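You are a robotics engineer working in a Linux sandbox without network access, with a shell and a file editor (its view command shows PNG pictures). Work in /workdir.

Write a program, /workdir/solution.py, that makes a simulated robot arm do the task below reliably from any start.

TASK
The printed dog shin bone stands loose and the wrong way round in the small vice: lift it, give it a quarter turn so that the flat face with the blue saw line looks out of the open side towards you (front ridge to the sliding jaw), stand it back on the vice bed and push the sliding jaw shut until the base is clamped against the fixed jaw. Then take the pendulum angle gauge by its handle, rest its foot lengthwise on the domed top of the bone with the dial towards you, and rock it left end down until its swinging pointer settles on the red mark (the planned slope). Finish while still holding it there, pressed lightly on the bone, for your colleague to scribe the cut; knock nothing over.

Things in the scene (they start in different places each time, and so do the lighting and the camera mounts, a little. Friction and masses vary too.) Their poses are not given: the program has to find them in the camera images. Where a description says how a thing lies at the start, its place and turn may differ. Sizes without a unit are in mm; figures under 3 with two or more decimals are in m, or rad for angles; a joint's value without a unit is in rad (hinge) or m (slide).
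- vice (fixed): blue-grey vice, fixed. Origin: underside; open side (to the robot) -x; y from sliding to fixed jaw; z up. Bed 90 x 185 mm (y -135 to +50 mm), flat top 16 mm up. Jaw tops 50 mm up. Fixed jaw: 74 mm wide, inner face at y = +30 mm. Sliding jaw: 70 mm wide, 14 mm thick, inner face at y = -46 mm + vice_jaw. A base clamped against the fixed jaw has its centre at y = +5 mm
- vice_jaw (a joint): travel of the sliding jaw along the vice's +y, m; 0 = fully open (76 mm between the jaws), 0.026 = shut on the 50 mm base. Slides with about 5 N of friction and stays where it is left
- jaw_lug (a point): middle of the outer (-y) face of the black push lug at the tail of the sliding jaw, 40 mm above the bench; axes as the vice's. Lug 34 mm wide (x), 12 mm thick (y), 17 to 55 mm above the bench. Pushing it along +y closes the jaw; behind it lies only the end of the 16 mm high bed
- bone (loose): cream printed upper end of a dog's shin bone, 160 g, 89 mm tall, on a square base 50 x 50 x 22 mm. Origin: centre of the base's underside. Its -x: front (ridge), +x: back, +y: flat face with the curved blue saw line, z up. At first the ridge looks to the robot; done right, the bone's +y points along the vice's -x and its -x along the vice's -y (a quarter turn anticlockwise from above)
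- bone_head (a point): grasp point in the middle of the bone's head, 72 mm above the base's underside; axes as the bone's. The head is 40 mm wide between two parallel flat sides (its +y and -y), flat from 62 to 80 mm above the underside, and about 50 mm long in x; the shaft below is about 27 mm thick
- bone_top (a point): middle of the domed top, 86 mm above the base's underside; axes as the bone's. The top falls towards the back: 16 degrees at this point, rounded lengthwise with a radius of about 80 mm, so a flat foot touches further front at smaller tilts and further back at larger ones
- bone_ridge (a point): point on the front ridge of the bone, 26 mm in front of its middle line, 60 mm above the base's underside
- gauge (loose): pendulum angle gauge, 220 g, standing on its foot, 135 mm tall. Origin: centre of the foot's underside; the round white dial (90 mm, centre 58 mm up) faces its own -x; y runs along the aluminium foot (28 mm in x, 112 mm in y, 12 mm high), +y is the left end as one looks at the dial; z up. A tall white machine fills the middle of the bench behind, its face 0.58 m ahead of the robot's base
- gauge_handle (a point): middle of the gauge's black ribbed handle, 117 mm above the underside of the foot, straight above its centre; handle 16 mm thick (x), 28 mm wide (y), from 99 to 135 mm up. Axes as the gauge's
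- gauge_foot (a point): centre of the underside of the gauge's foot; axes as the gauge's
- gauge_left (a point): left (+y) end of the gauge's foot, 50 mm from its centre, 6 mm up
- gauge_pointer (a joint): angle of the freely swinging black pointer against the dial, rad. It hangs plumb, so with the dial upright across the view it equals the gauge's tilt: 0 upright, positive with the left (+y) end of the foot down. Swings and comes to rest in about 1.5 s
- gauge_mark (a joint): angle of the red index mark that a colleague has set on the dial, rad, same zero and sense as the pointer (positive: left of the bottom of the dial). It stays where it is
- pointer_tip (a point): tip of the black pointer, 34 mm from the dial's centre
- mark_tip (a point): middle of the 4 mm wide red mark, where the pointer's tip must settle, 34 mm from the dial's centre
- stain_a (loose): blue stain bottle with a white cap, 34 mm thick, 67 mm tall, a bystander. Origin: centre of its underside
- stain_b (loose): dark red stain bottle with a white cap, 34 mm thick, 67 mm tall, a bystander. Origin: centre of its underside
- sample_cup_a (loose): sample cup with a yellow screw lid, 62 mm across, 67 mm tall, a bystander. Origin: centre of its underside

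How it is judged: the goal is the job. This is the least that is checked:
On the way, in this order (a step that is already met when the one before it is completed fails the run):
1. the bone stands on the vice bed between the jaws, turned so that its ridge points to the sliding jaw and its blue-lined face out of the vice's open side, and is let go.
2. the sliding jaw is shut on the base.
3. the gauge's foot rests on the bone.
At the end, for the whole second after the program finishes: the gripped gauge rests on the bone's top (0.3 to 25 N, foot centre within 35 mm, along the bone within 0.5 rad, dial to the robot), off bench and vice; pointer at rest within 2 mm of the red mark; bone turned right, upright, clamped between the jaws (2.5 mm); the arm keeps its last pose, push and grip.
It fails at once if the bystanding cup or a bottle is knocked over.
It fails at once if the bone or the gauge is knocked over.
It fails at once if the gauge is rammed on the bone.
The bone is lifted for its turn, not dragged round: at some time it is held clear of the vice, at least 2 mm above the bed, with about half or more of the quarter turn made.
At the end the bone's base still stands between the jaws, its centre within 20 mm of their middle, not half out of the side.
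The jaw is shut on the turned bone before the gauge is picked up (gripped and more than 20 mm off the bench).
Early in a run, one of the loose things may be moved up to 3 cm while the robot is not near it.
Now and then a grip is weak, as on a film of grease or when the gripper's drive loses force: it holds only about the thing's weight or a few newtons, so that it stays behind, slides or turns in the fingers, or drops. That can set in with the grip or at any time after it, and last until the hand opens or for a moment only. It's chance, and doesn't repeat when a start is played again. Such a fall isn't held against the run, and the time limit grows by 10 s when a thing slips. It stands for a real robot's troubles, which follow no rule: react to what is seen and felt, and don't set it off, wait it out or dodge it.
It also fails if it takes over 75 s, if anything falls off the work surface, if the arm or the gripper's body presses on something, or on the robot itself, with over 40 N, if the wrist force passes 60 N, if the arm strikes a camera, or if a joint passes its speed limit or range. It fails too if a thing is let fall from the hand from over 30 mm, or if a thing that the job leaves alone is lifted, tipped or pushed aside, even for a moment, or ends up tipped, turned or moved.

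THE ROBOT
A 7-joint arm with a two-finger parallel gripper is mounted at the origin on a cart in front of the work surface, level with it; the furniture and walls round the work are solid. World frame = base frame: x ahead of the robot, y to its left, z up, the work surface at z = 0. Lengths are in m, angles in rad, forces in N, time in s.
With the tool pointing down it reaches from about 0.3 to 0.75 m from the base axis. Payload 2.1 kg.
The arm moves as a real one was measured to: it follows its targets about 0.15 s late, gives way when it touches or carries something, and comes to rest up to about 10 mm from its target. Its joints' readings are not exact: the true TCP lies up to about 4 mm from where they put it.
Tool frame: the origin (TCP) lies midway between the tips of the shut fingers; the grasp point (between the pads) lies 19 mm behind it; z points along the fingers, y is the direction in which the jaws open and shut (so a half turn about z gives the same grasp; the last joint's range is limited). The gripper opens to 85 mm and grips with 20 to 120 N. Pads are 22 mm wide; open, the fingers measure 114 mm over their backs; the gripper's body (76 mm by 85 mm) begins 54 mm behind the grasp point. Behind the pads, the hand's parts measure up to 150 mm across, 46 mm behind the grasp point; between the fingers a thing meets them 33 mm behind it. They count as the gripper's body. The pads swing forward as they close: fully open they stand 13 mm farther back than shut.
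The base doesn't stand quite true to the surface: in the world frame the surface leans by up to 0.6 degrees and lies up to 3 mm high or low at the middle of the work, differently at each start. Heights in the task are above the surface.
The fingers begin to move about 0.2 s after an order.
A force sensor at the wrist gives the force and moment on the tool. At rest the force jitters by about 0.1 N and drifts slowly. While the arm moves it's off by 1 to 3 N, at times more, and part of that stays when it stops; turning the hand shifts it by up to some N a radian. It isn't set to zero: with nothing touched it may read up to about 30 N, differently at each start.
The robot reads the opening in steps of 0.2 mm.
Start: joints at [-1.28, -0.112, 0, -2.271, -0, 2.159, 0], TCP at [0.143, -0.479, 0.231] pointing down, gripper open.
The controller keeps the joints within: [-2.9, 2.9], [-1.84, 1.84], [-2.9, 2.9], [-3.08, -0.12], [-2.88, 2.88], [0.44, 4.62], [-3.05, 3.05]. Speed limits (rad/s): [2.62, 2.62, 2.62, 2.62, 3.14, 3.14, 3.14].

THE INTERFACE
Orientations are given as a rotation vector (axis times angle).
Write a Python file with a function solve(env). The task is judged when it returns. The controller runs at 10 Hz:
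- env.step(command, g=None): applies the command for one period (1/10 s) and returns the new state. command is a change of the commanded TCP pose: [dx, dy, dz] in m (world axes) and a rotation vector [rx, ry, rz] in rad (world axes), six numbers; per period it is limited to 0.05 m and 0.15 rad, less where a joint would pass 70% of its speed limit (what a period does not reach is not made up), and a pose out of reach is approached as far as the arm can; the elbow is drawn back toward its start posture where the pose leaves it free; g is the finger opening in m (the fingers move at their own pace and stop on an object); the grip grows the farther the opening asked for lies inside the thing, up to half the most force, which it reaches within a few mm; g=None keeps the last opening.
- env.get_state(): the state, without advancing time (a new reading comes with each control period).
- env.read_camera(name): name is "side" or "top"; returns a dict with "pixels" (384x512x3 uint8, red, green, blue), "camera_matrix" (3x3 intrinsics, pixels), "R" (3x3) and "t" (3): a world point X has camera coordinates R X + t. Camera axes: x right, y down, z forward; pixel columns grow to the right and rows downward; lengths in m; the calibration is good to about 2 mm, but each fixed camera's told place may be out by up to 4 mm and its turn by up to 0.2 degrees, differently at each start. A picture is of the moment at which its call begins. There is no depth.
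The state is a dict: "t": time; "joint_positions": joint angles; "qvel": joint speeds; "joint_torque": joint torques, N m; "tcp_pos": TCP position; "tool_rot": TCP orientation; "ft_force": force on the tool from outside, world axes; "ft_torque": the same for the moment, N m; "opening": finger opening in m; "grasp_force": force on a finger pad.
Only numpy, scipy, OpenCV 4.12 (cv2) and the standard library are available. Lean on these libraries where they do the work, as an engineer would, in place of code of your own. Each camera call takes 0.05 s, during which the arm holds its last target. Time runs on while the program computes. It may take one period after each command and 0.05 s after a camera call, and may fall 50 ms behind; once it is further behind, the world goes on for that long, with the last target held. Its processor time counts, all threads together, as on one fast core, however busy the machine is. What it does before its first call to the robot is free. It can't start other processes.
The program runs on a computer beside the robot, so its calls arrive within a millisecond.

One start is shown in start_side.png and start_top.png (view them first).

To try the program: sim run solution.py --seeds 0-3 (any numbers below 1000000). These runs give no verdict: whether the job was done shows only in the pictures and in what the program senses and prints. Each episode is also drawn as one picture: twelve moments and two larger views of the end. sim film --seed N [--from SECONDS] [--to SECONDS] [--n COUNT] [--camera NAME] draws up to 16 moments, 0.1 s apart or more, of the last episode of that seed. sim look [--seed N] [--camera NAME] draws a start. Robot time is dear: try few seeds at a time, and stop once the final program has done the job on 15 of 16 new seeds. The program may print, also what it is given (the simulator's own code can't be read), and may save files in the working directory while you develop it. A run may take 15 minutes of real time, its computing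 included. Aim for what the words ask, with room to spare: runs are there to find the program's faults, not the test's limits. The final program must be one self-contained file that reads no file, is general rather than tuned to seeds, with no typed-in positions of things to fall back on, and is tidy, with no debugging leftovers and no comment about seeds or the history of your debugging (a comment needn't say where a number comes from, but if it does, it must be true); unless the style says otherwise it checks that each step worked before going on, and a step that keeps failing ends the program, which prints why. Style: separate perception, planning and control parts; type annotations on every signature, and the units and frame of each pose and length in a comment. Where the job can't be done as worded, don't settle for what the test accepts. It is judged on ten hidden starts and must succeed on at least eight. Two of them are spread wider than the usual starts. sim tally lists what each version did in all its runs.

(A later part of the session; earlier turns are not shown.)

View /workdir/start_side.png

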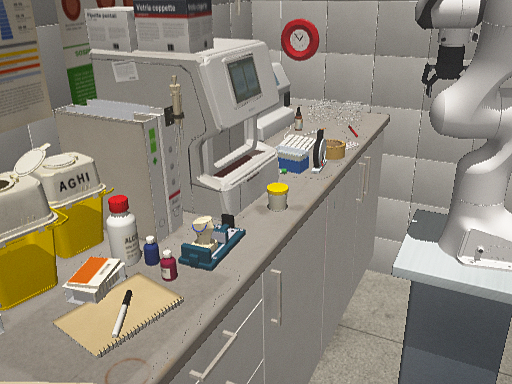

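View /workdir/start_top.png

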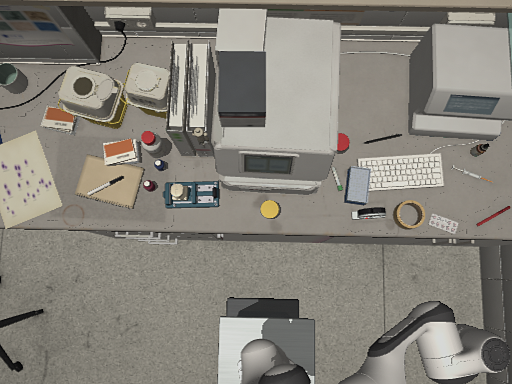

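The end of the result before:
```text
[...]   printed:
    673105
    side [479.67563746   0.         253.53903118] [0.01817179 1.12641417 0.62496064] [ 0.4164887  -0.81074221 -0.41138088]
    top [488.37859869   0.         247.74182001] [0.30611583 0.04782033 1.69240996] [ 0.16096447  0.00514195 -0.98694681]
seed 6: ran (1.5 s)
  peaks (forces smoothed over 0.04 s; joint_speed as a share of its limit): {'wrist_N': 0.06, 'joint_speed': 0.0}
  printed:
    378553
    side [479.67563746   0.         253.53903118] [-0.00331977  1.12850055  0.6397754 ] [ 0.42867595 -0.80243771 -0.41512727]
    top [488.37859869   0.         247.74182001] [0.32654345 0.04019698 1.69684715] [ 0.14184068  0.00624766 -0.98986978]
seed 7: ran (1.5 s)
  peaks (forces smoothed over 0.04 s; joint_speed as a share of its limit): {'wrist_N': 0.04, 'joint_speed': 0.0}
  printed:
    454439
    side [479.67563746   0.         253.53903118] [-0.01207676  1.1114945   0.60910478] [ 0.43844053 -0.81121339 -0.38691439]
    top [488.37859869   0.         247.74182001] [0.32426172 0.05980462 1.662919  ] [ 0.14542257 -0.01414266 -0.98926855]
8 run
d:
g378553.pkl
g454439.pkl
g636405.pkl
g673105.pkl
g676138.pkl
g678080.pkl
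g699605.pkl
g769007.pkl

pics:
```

```bash
cd /workdir; cat > util.py <<'E'
import numpy as np, cv2, pickle
ids=[699605,636405,769007,678080,676138,673105,378553,454439]
def load(i): return pickle.load(open(f'/workdir/d/g{ids[i]}.pkl','rb'))
def proj(c,X):
    X=np.asarray(X,float); p=(X@np.array(c['R']).T+c['t'])@np.array(c['camera_matrix']).T
    return p[...,:2]/p[...,2:]
def back(c,uv,z):
    R=np.array(c['R']);o=-R.T@c['t'];d=R.T@np.linalg.solve(c['camera_matrix'],[uv[0],uv[1],1]);return o+d*(z-o[2])/d[2]
def crop(im,x,y,w,h,s,interp=cv2.INTER_NEAREST):
    im=cv2.copyMakeBorder(im,200,200,200,200,cv2.BORDER_CONSTANT);x=int(x)+200;y=int(y)+200
    return cv2.resize(im[y:y+h,x:x+w,::-1],None,fx=s,fy=s,interpolation=interp)
def grid(l,n):
    l=list(l)
    while len(l)%n:l.append(np.zeros_like(l[0]))
    return np.vstack([np.hstack(l[i:i+n]) for i in range(0,len(l),n)])
E
python3 -c "
from util import *
D=[load(i) for i in range(8)]
cv2.imwrite('z.png',grid([crop(d['top']['pixels'],120,140,320,110,3) for d in D],2))
cv2.imwrite('z2.png',grid([crop(d['side']['pixels'],120,100,250,200,2) for d in D],4))
print(D[0]['top'].keys(),D[0]['top']['camera_matrix'],D[0]['side']['camera_matrix'])
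print(np.std(D[0]['top']['pixels'].astype(float)-D[0]['top2']['pixels']))
print(back(D[0]['top'],(179,194),.03),back(D[0]['top'],(370,214),.05))
"; sim look --seed 0 --camera foo
```

View /workdir/z.png

View /workdir/z2.png

```text
dict_keys(['pixels', 'camera_matrix', 'R', 't']) [[488.37859869   0.         247.74182001]
 [  0.         488.37859869 187.39633972]
 [  0.           0.           1.        ]] [[479.67563746   0.         253.53903118]
 [  0.         479.67563746 181.22574064]
 [  0.           0.           1.        ]]
0.700591755772366
[0.56304158 0.30572374 0.03      ] [ 0.49515207 -0.33541753  0.05      ]
refused: cameras: side, top
```

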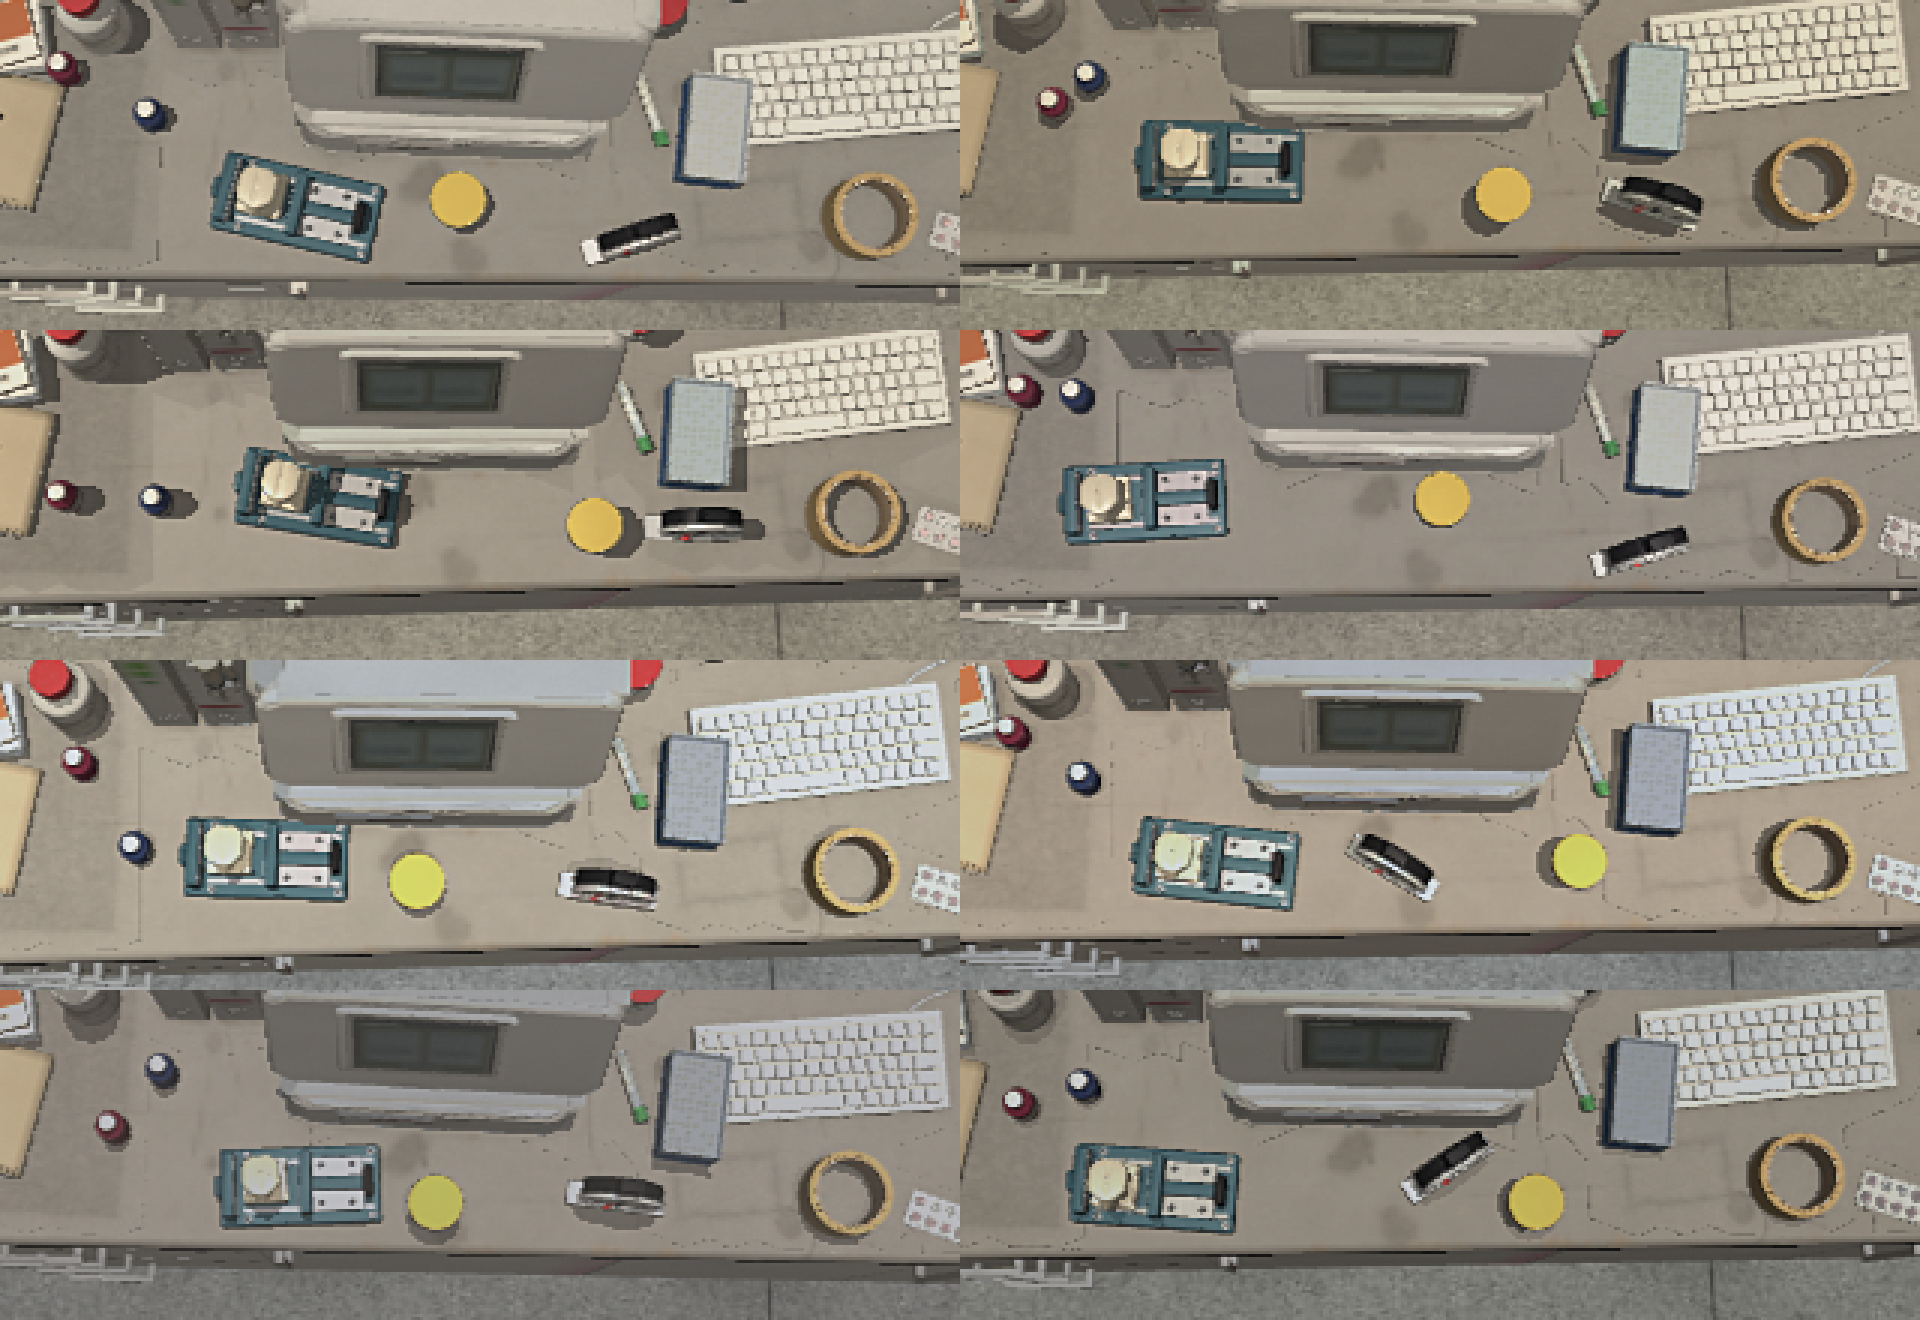

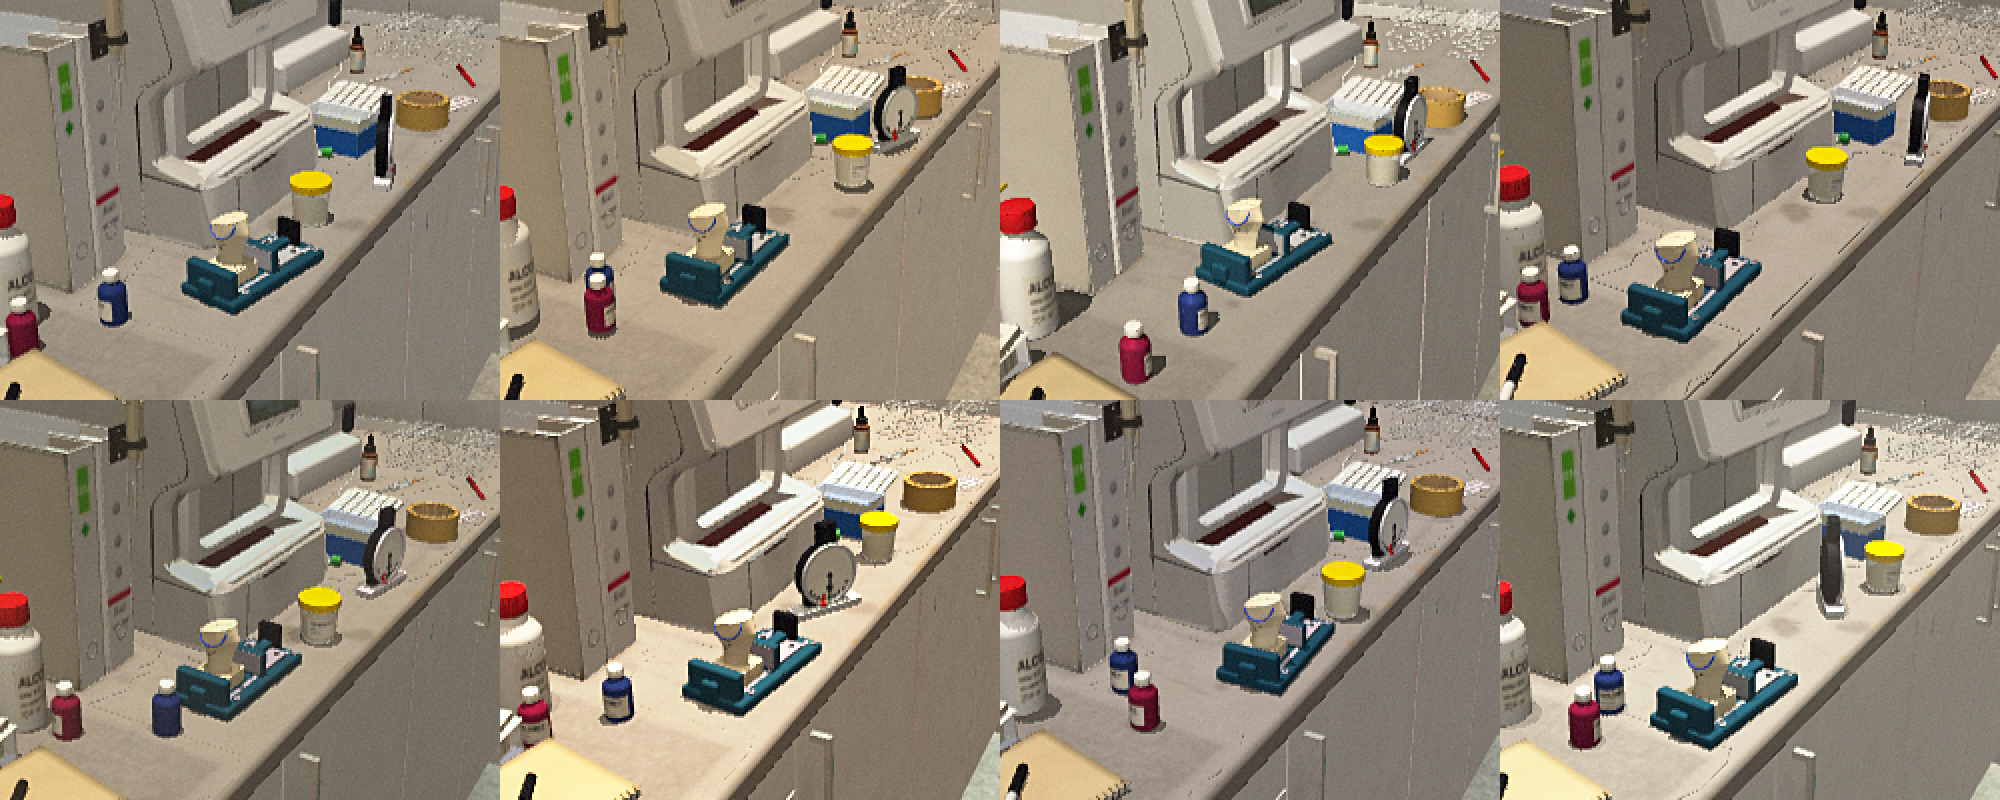

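```bash
cd /workdir; cat > a1.py <<'E'
from util import *
D=[load(i) for i in range(8)]
T=[];S=[]
for d in D:
    c=d['top'];im=c['pixels'];hsv=cv2.cvtColor(im,cv2.COLOR_RGB2HSV)
    m=((hsv[...,0]>88)&(hsv[...,0]<106)&(hsv[...,1]>90)&(hsv[...,2]>35)).astype(np.uint8)
    n,l,st,ce=cv2.connectedComponentsWithStats(cv2.dilate(m,np.ones((3,3))));k=1+np.argmax(st[1:,4])
    v,u=np.nonzero((l==k)&(m>0));P=np.array([back(c,p,.016) for p in zip(u,v)])
    r=cv2.minAreaRect(P[:,:2].astype(np.float32));print(r)
    X=[*r[0],.04]
    p=proj(c,X);T.append(crop(im,p[0]-38,p[1]-24,76,48,8,cv2.INTER_CUBIC))
    p=proj(d['side'],X);S.append(crop(d['side']['pixels'],p[0]-45,p[1]-35,86,70,7,cv2.INTER_CUBIC))
cv2.imwrite('z.png',grid(T,3));cv2.imwrite('z2.png',grid(S,3))
E
python3 a1.py
```

View /workdir/z.png

View /workdir/z2.png

```text
((1.1819292306900024, 0.8317925333976746), (0.0837118923664093, 0.02481471374630928), 85.47142028808594)
Traceback (most recent call last):
  File "/workdir/a1.py", line 12, in <module>
    p=proj(d['side'],X);S.append(crop(d['side']['pixels'],p[0]-45,p[1]-35,86,70,7,cv2.INTER_CUBIC))
                                 ~~~~^^^^^^^^^^^^^^^^^^^^^^^^^^^^^^^^^^^^^^^^^^^^^^^^^^^^^^^^^^^^^
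  File "/workdir/util.py", line 11, in crop
    return cv2.resize(im[y:y+h,x:x+w,::-1],None,fx=s,fy=s,interpolation=interp)
           ~~~~~~~~~~^^^^^^^^^^^^^^^^^^^^^^^^^^^^^^^^^^^^^^^^^^^^^^^^^^^^^^^^^^
cv2.error: OpenCV(4.12.0) /io/opencv/modules/imgproc/src/resize.cpp:4208: error: (-215:Assertion failed) !ssize.empty() in function 'resize'
```

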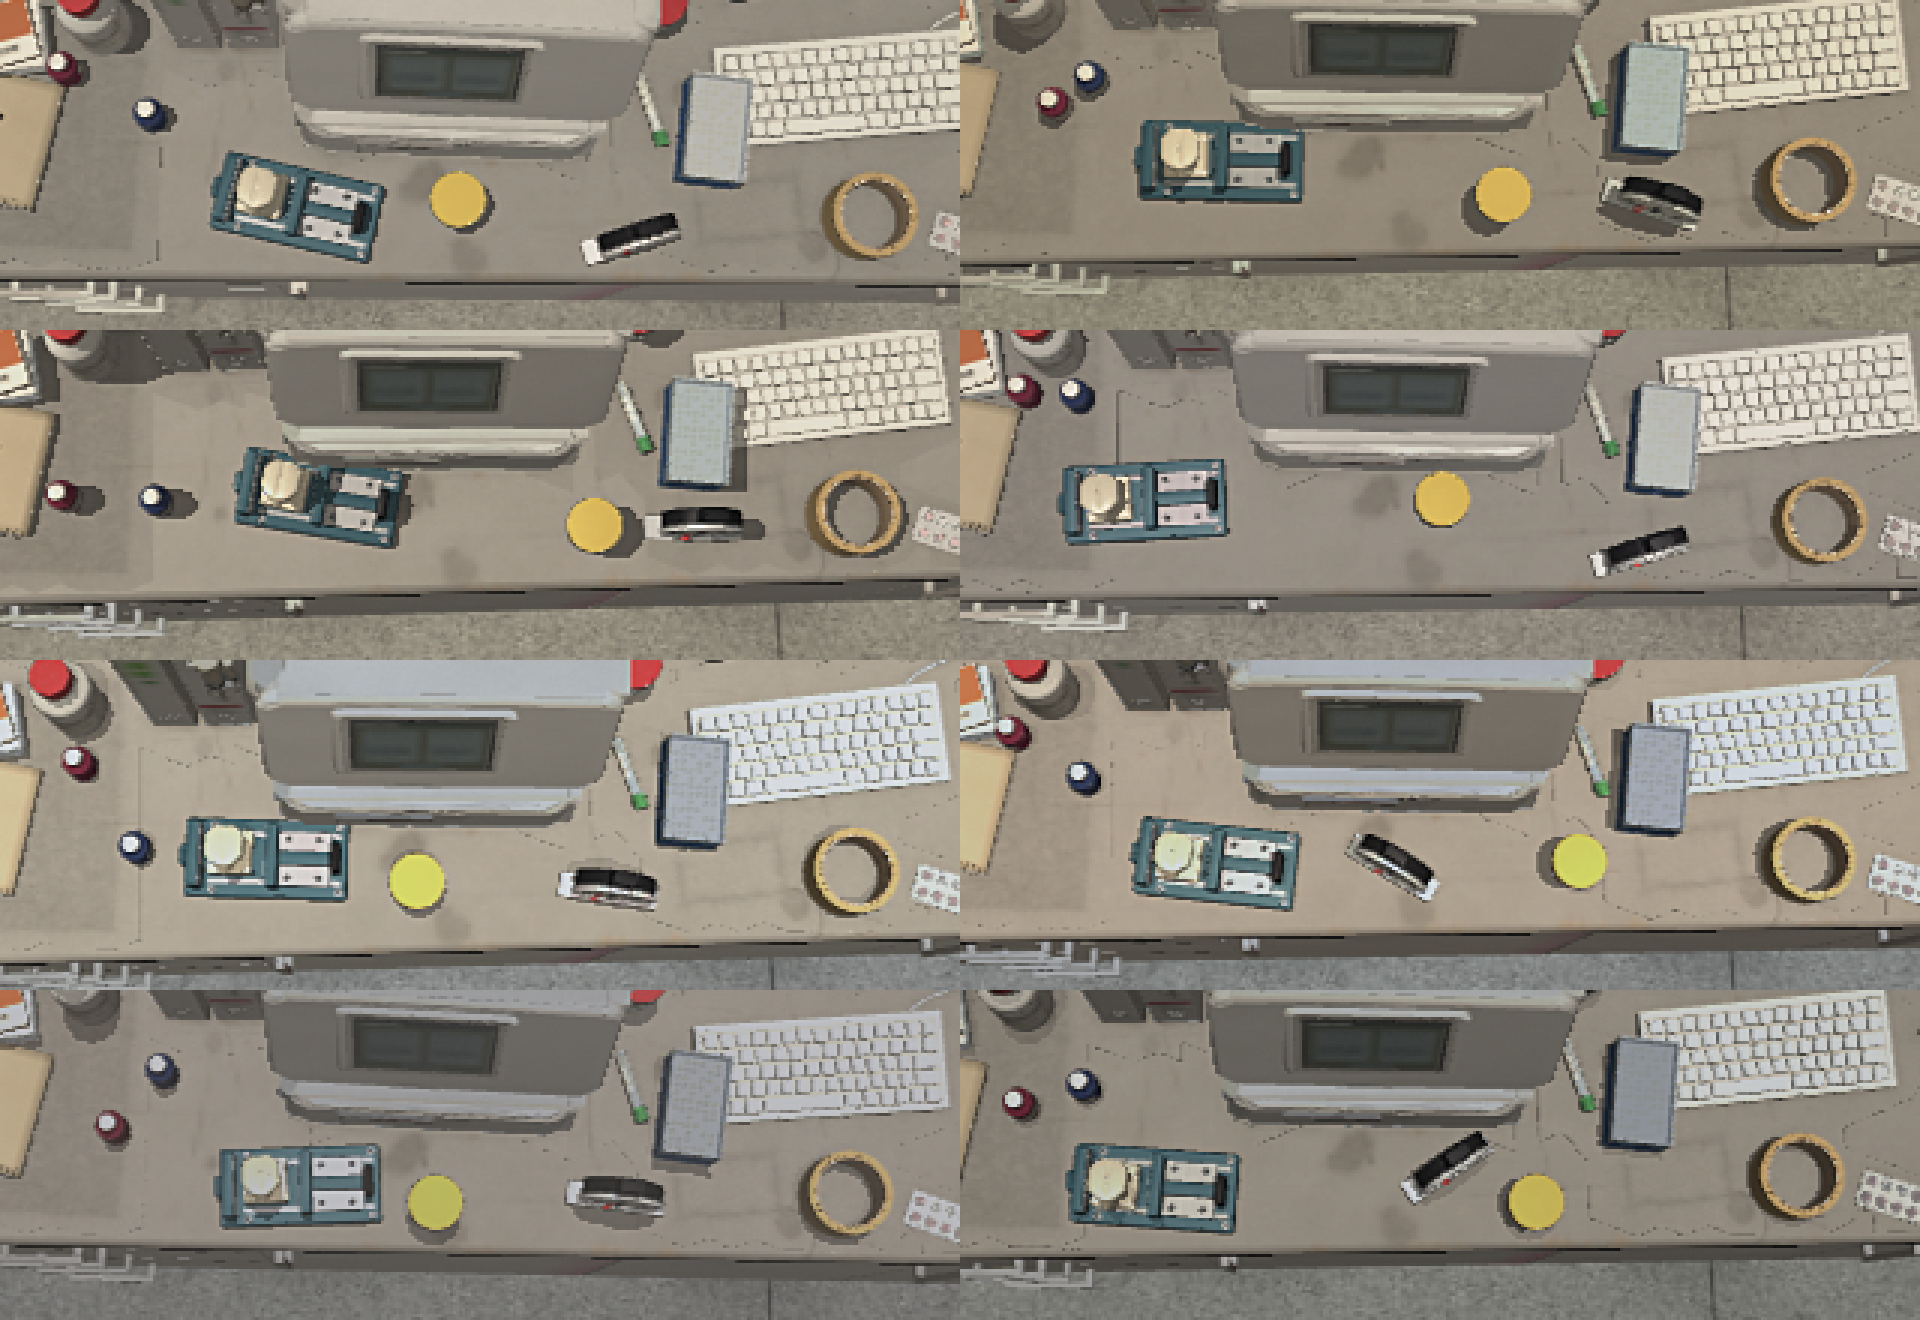

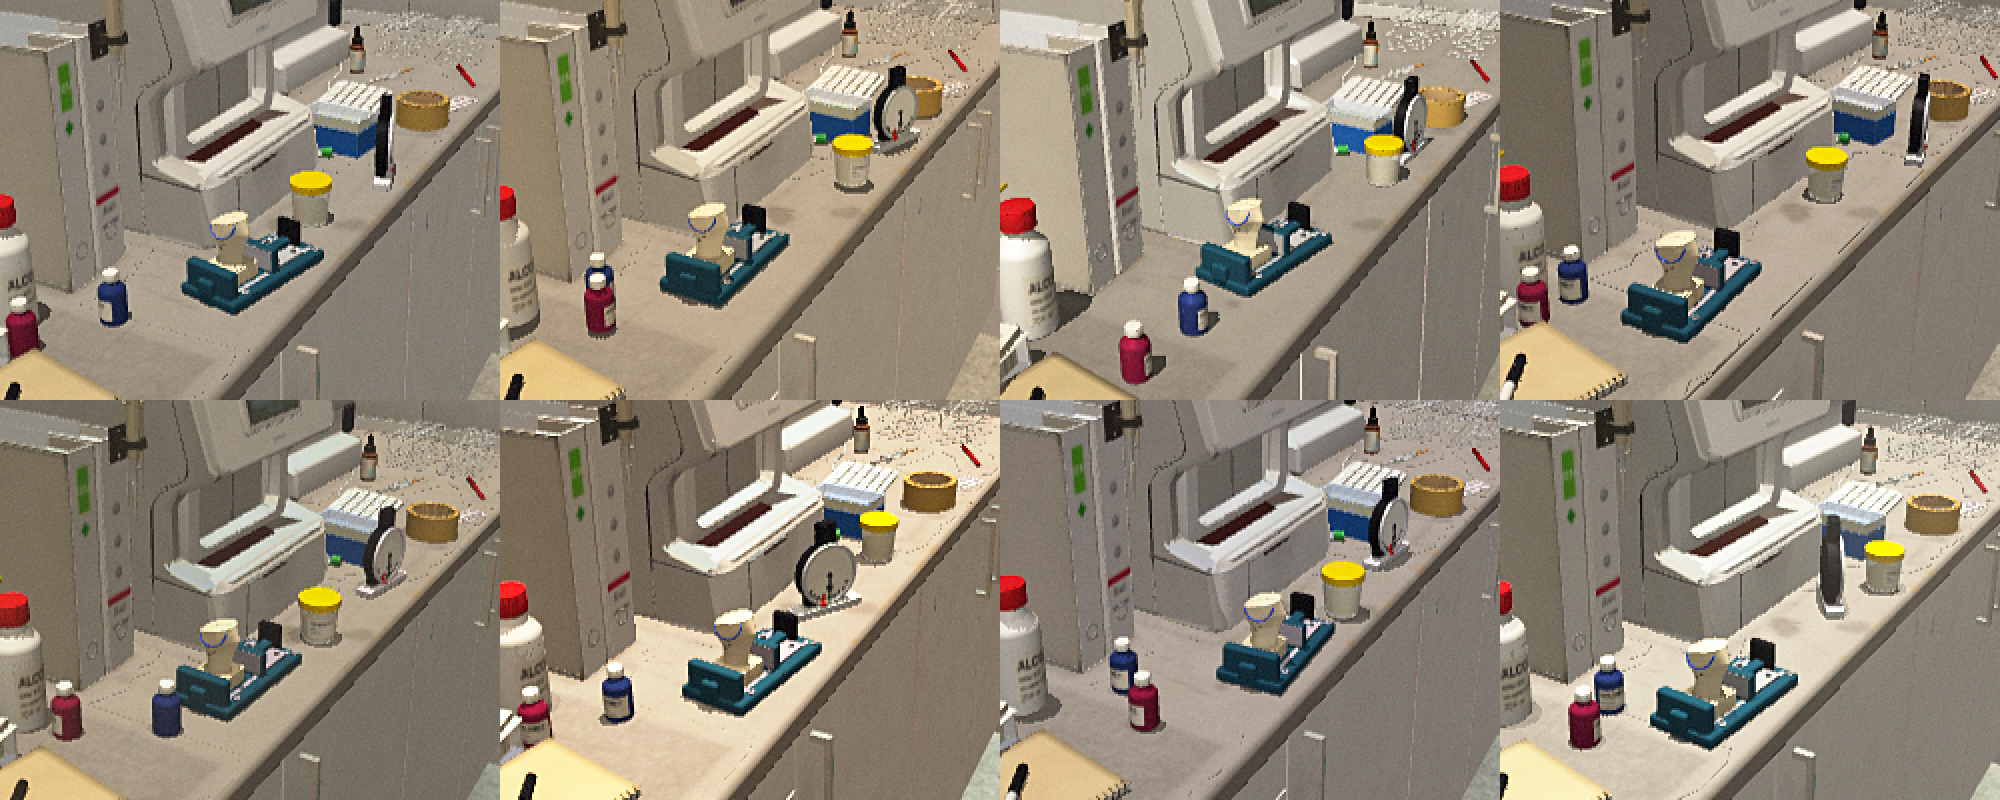

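```bash
cd /workdir; cat > a1.py <<'E'
from util import *
D=[load(i) for i in range(8)]
T=[];S=[]
C=[(300,207),(1220-960,162),(322,497-330),(1145-960,502-330),(267,858-660),(1215-960,863-660),(300,1186-990),(1155-960,1186-990)]
for d,cc in zip(D,C):
    c=d['top'];im=c['pixels'];hsv=cv2.cvtColor(im,cv2.COLOR_RGB2HSV)
    p=np.array(cc)/3+(120,140);X=back(c,p,.03);print(X, im[int(p[1]),int(p[0])-2:int(p[0])+2].tolist(),hsv[int(p[1]),int(p[0])-2:int(p[0])+2].tolist())
    T.append(crop(im,p[0]-38,p[1]-24,76,48,8,cv2.INTER_CUBIC))
    p=proj(d['side'],X);S.append(crop(d['side']['pixels'],p[0]-45,p[1]-40,86,70,7,cv2.INTER_CUBIC))
cv2.imwrite('z.png',grid(T,3));cv2.imwrite('z2.png',grid(S,3))
E
python3 a1.py
```

```text
[0.51231107 0.16571644 0.03      ] [[79, 106, 111], [69, 94, 100], [37, 50, 54], [38, 51, 53]] [[95, 74, 111], [96, 79, 100], [97, 80, 54], [94, 72, 53]]
[0.53401601 0.19217212 0.03      ] [[67, 80, 81], [58, 78, 80], [62, 87, 91], [70, 95, 99]] [[92, 44, 81], [93, 70, 80], [94, 81, 91], [94, 75, 99]]
[0.54309588 0.131052   0.03      ] [[40, 52, 55], [37, 50, 54], [41, 56, 60], [30, 41, 44]] [[96, 70, 55], [97, 80, 54], [96, 81, 60], [96, 81, 44]]
[0.53485078 0.28681902 0.03      ] [[90, 116, 123], [106, 120, 125], [87, 109, 115], [87, 113, 119]] [[96, 68, 123], [98, 39, 125], [96, 62, 115], [96, 69, 119]]
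[0.53240766 0.18182518 0.03      ] [[91, 121, 127], [72, 105, 112], [82, 113, 120], [89, 120, 127]] [[95, 72, 127], [95, 91, 112], [96, 81, 120], [96, 76, 127]]
[0.50973235 0.2042805  0.03      ] [[68, 94, 98], [89, 118, 122], [104, 132, 135], [58, 80, 83]] [[94, 78, 98], [94, 69, 122], [93, 59, 135], [94, 77, 83]]
[0.50110741 0.14443904 0.03      ] [[94, 118, 124], [103, 119, 124], [92, 113, 119], [93, 116, 122]] [[96, 62, 124], [97, 43, 124], [97, 58, 119], [96, 61, 122]]
[0.506576   0.24805363 0.03      ] [[59, 84, 90], [73, 99, 106], [84, 110, 116], [60, 84, 90]] [[96, 88, 90], [96, 79, 106], [96, 70, 116], [96, 85, 90]]
```

View /workdir/z.png

View /workdir/z2.png

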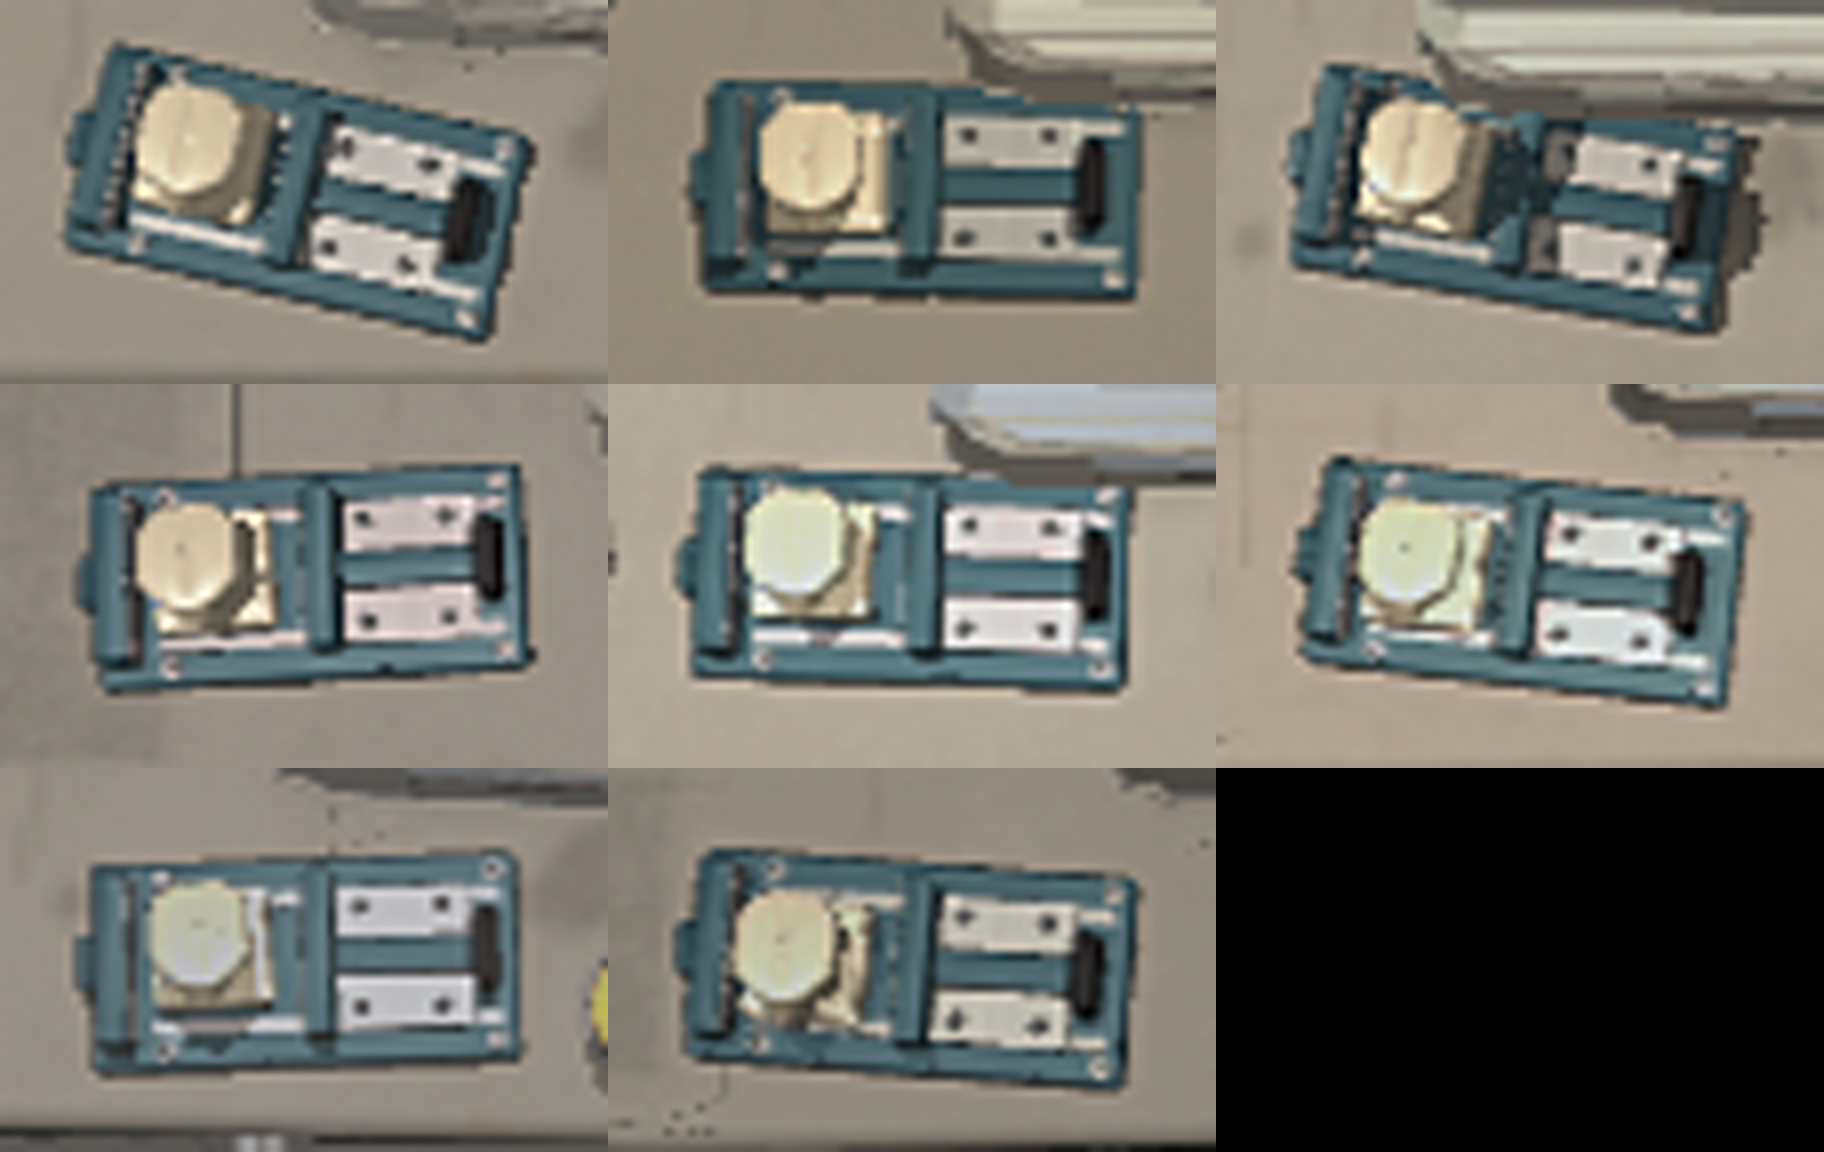

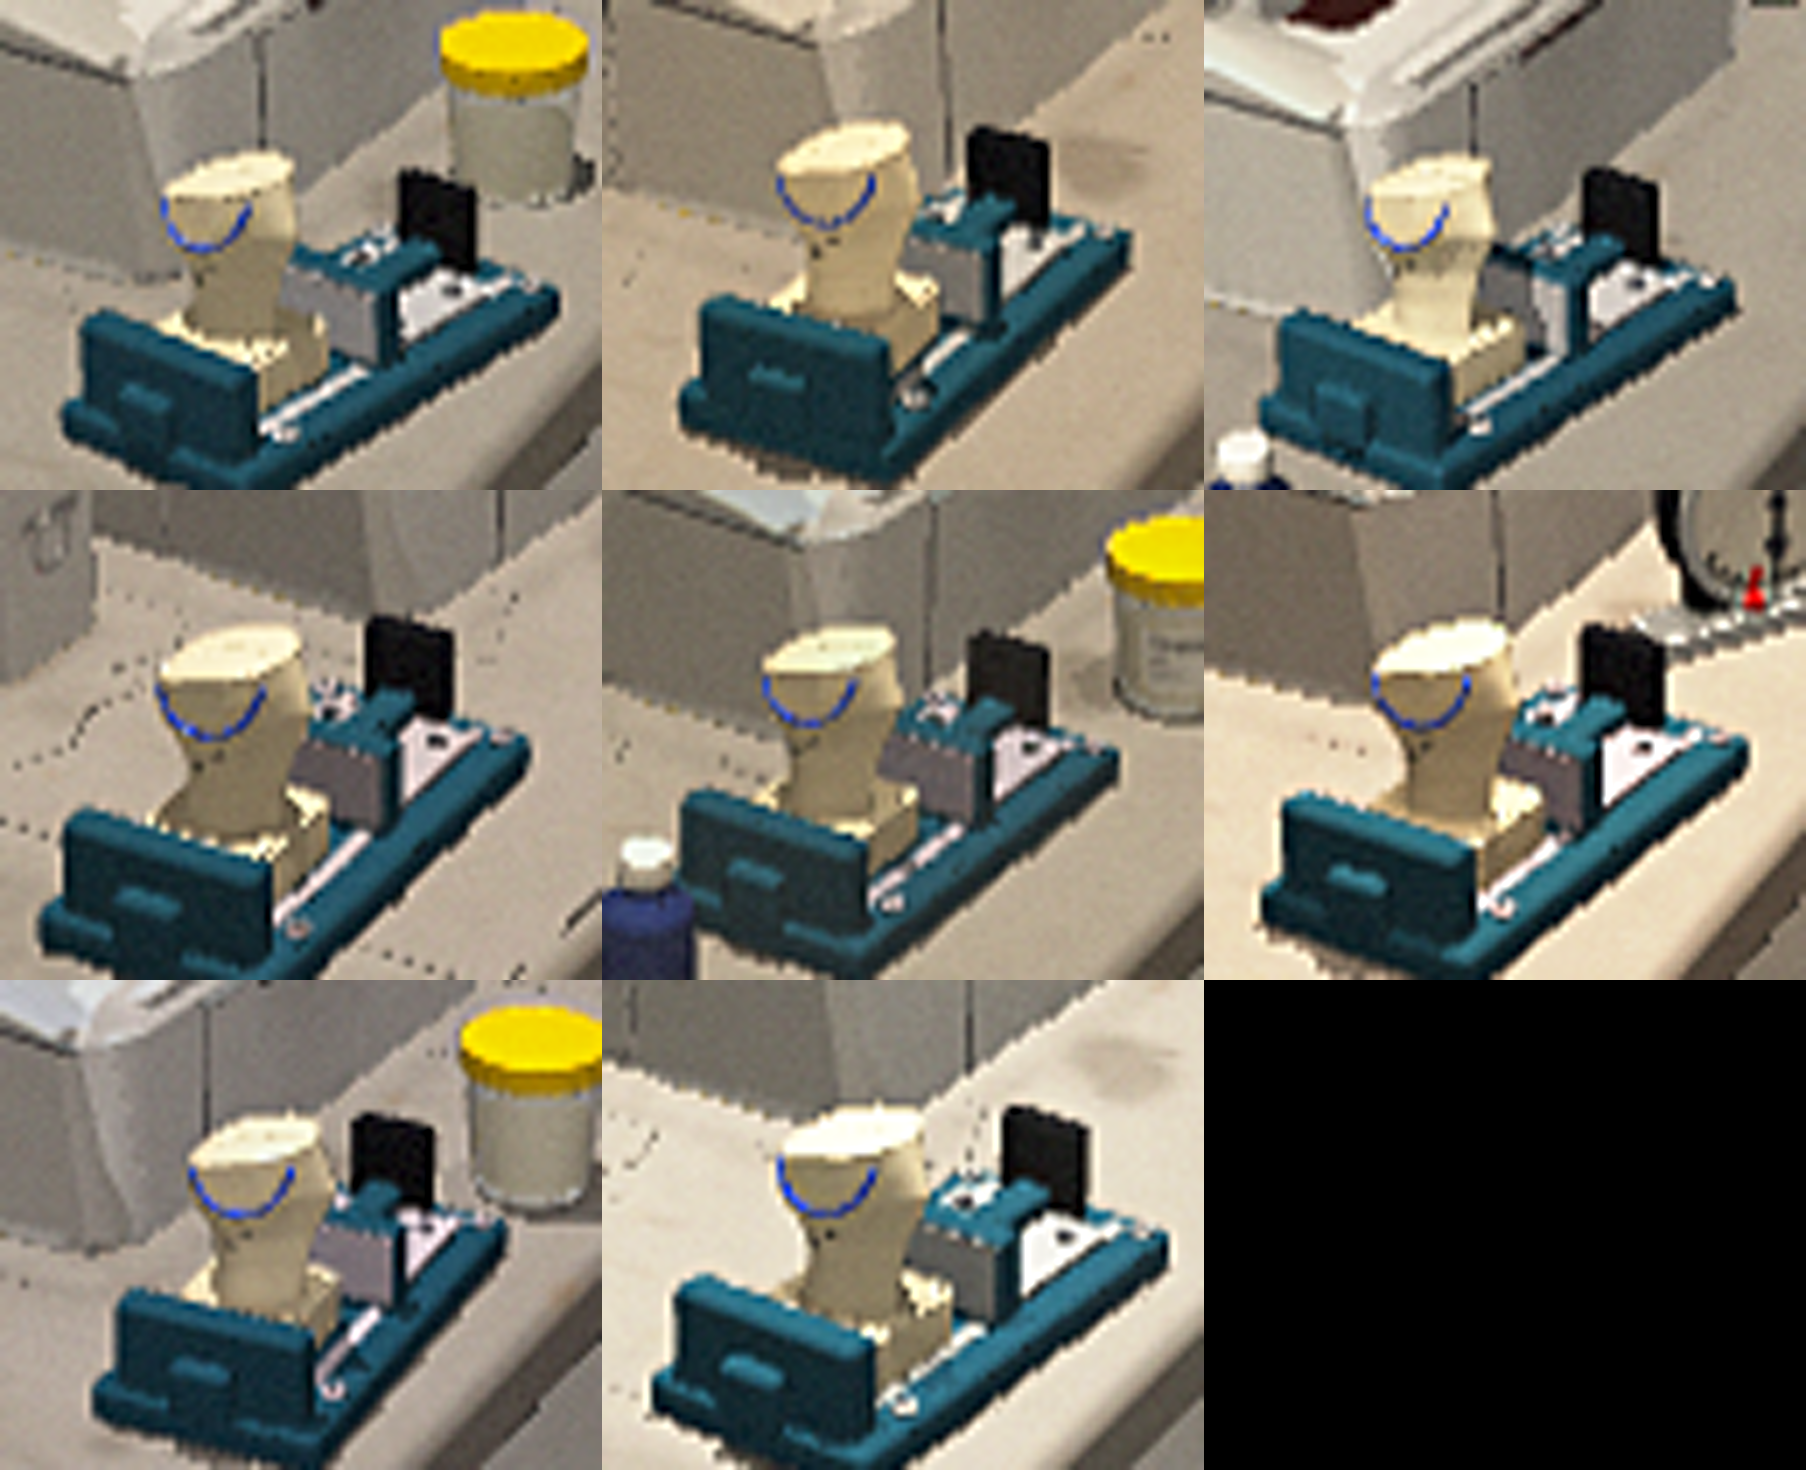

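```bash
cd /workdir; cat > a2.py <<'E'
from util import *
d=load(3)
def ticks(im,x0,y0,s):
    for x in range(x0,x0+im.shape[1]//s,10): cv2.putText(im,str(x),((x-x0)*s,12),0,.4,(0,0,255));cv2.line(im,((x-x0)*s+s//2,14),((x-x0)*s+s//2,22),(0,0,255))
    for y in range(y0,y0+im.shape[0]//s,10): cv2.putText(im,str(y),(0,(y-y0)*s),0,.4,(0,0,255));cv2.line(im,(0,(y-y0)*s+s//2),(10,(y-y0)*s+s//2),(0,0,255))
    return im
cv2.imwrite('z.png',ticks(crop(d['top']['pixels'],150,90,220,130,8,cv2.INTER_CUBIC),150,90,8))
cv2.imwrite('z2.png',ticks(crop(d['side']['pixels'],120,20,200,240,6,cv2.INTER_CUBIC),120,20,6))
E
python3 a2.py
```

View /workdir/z.png

View /workdir/z2.png

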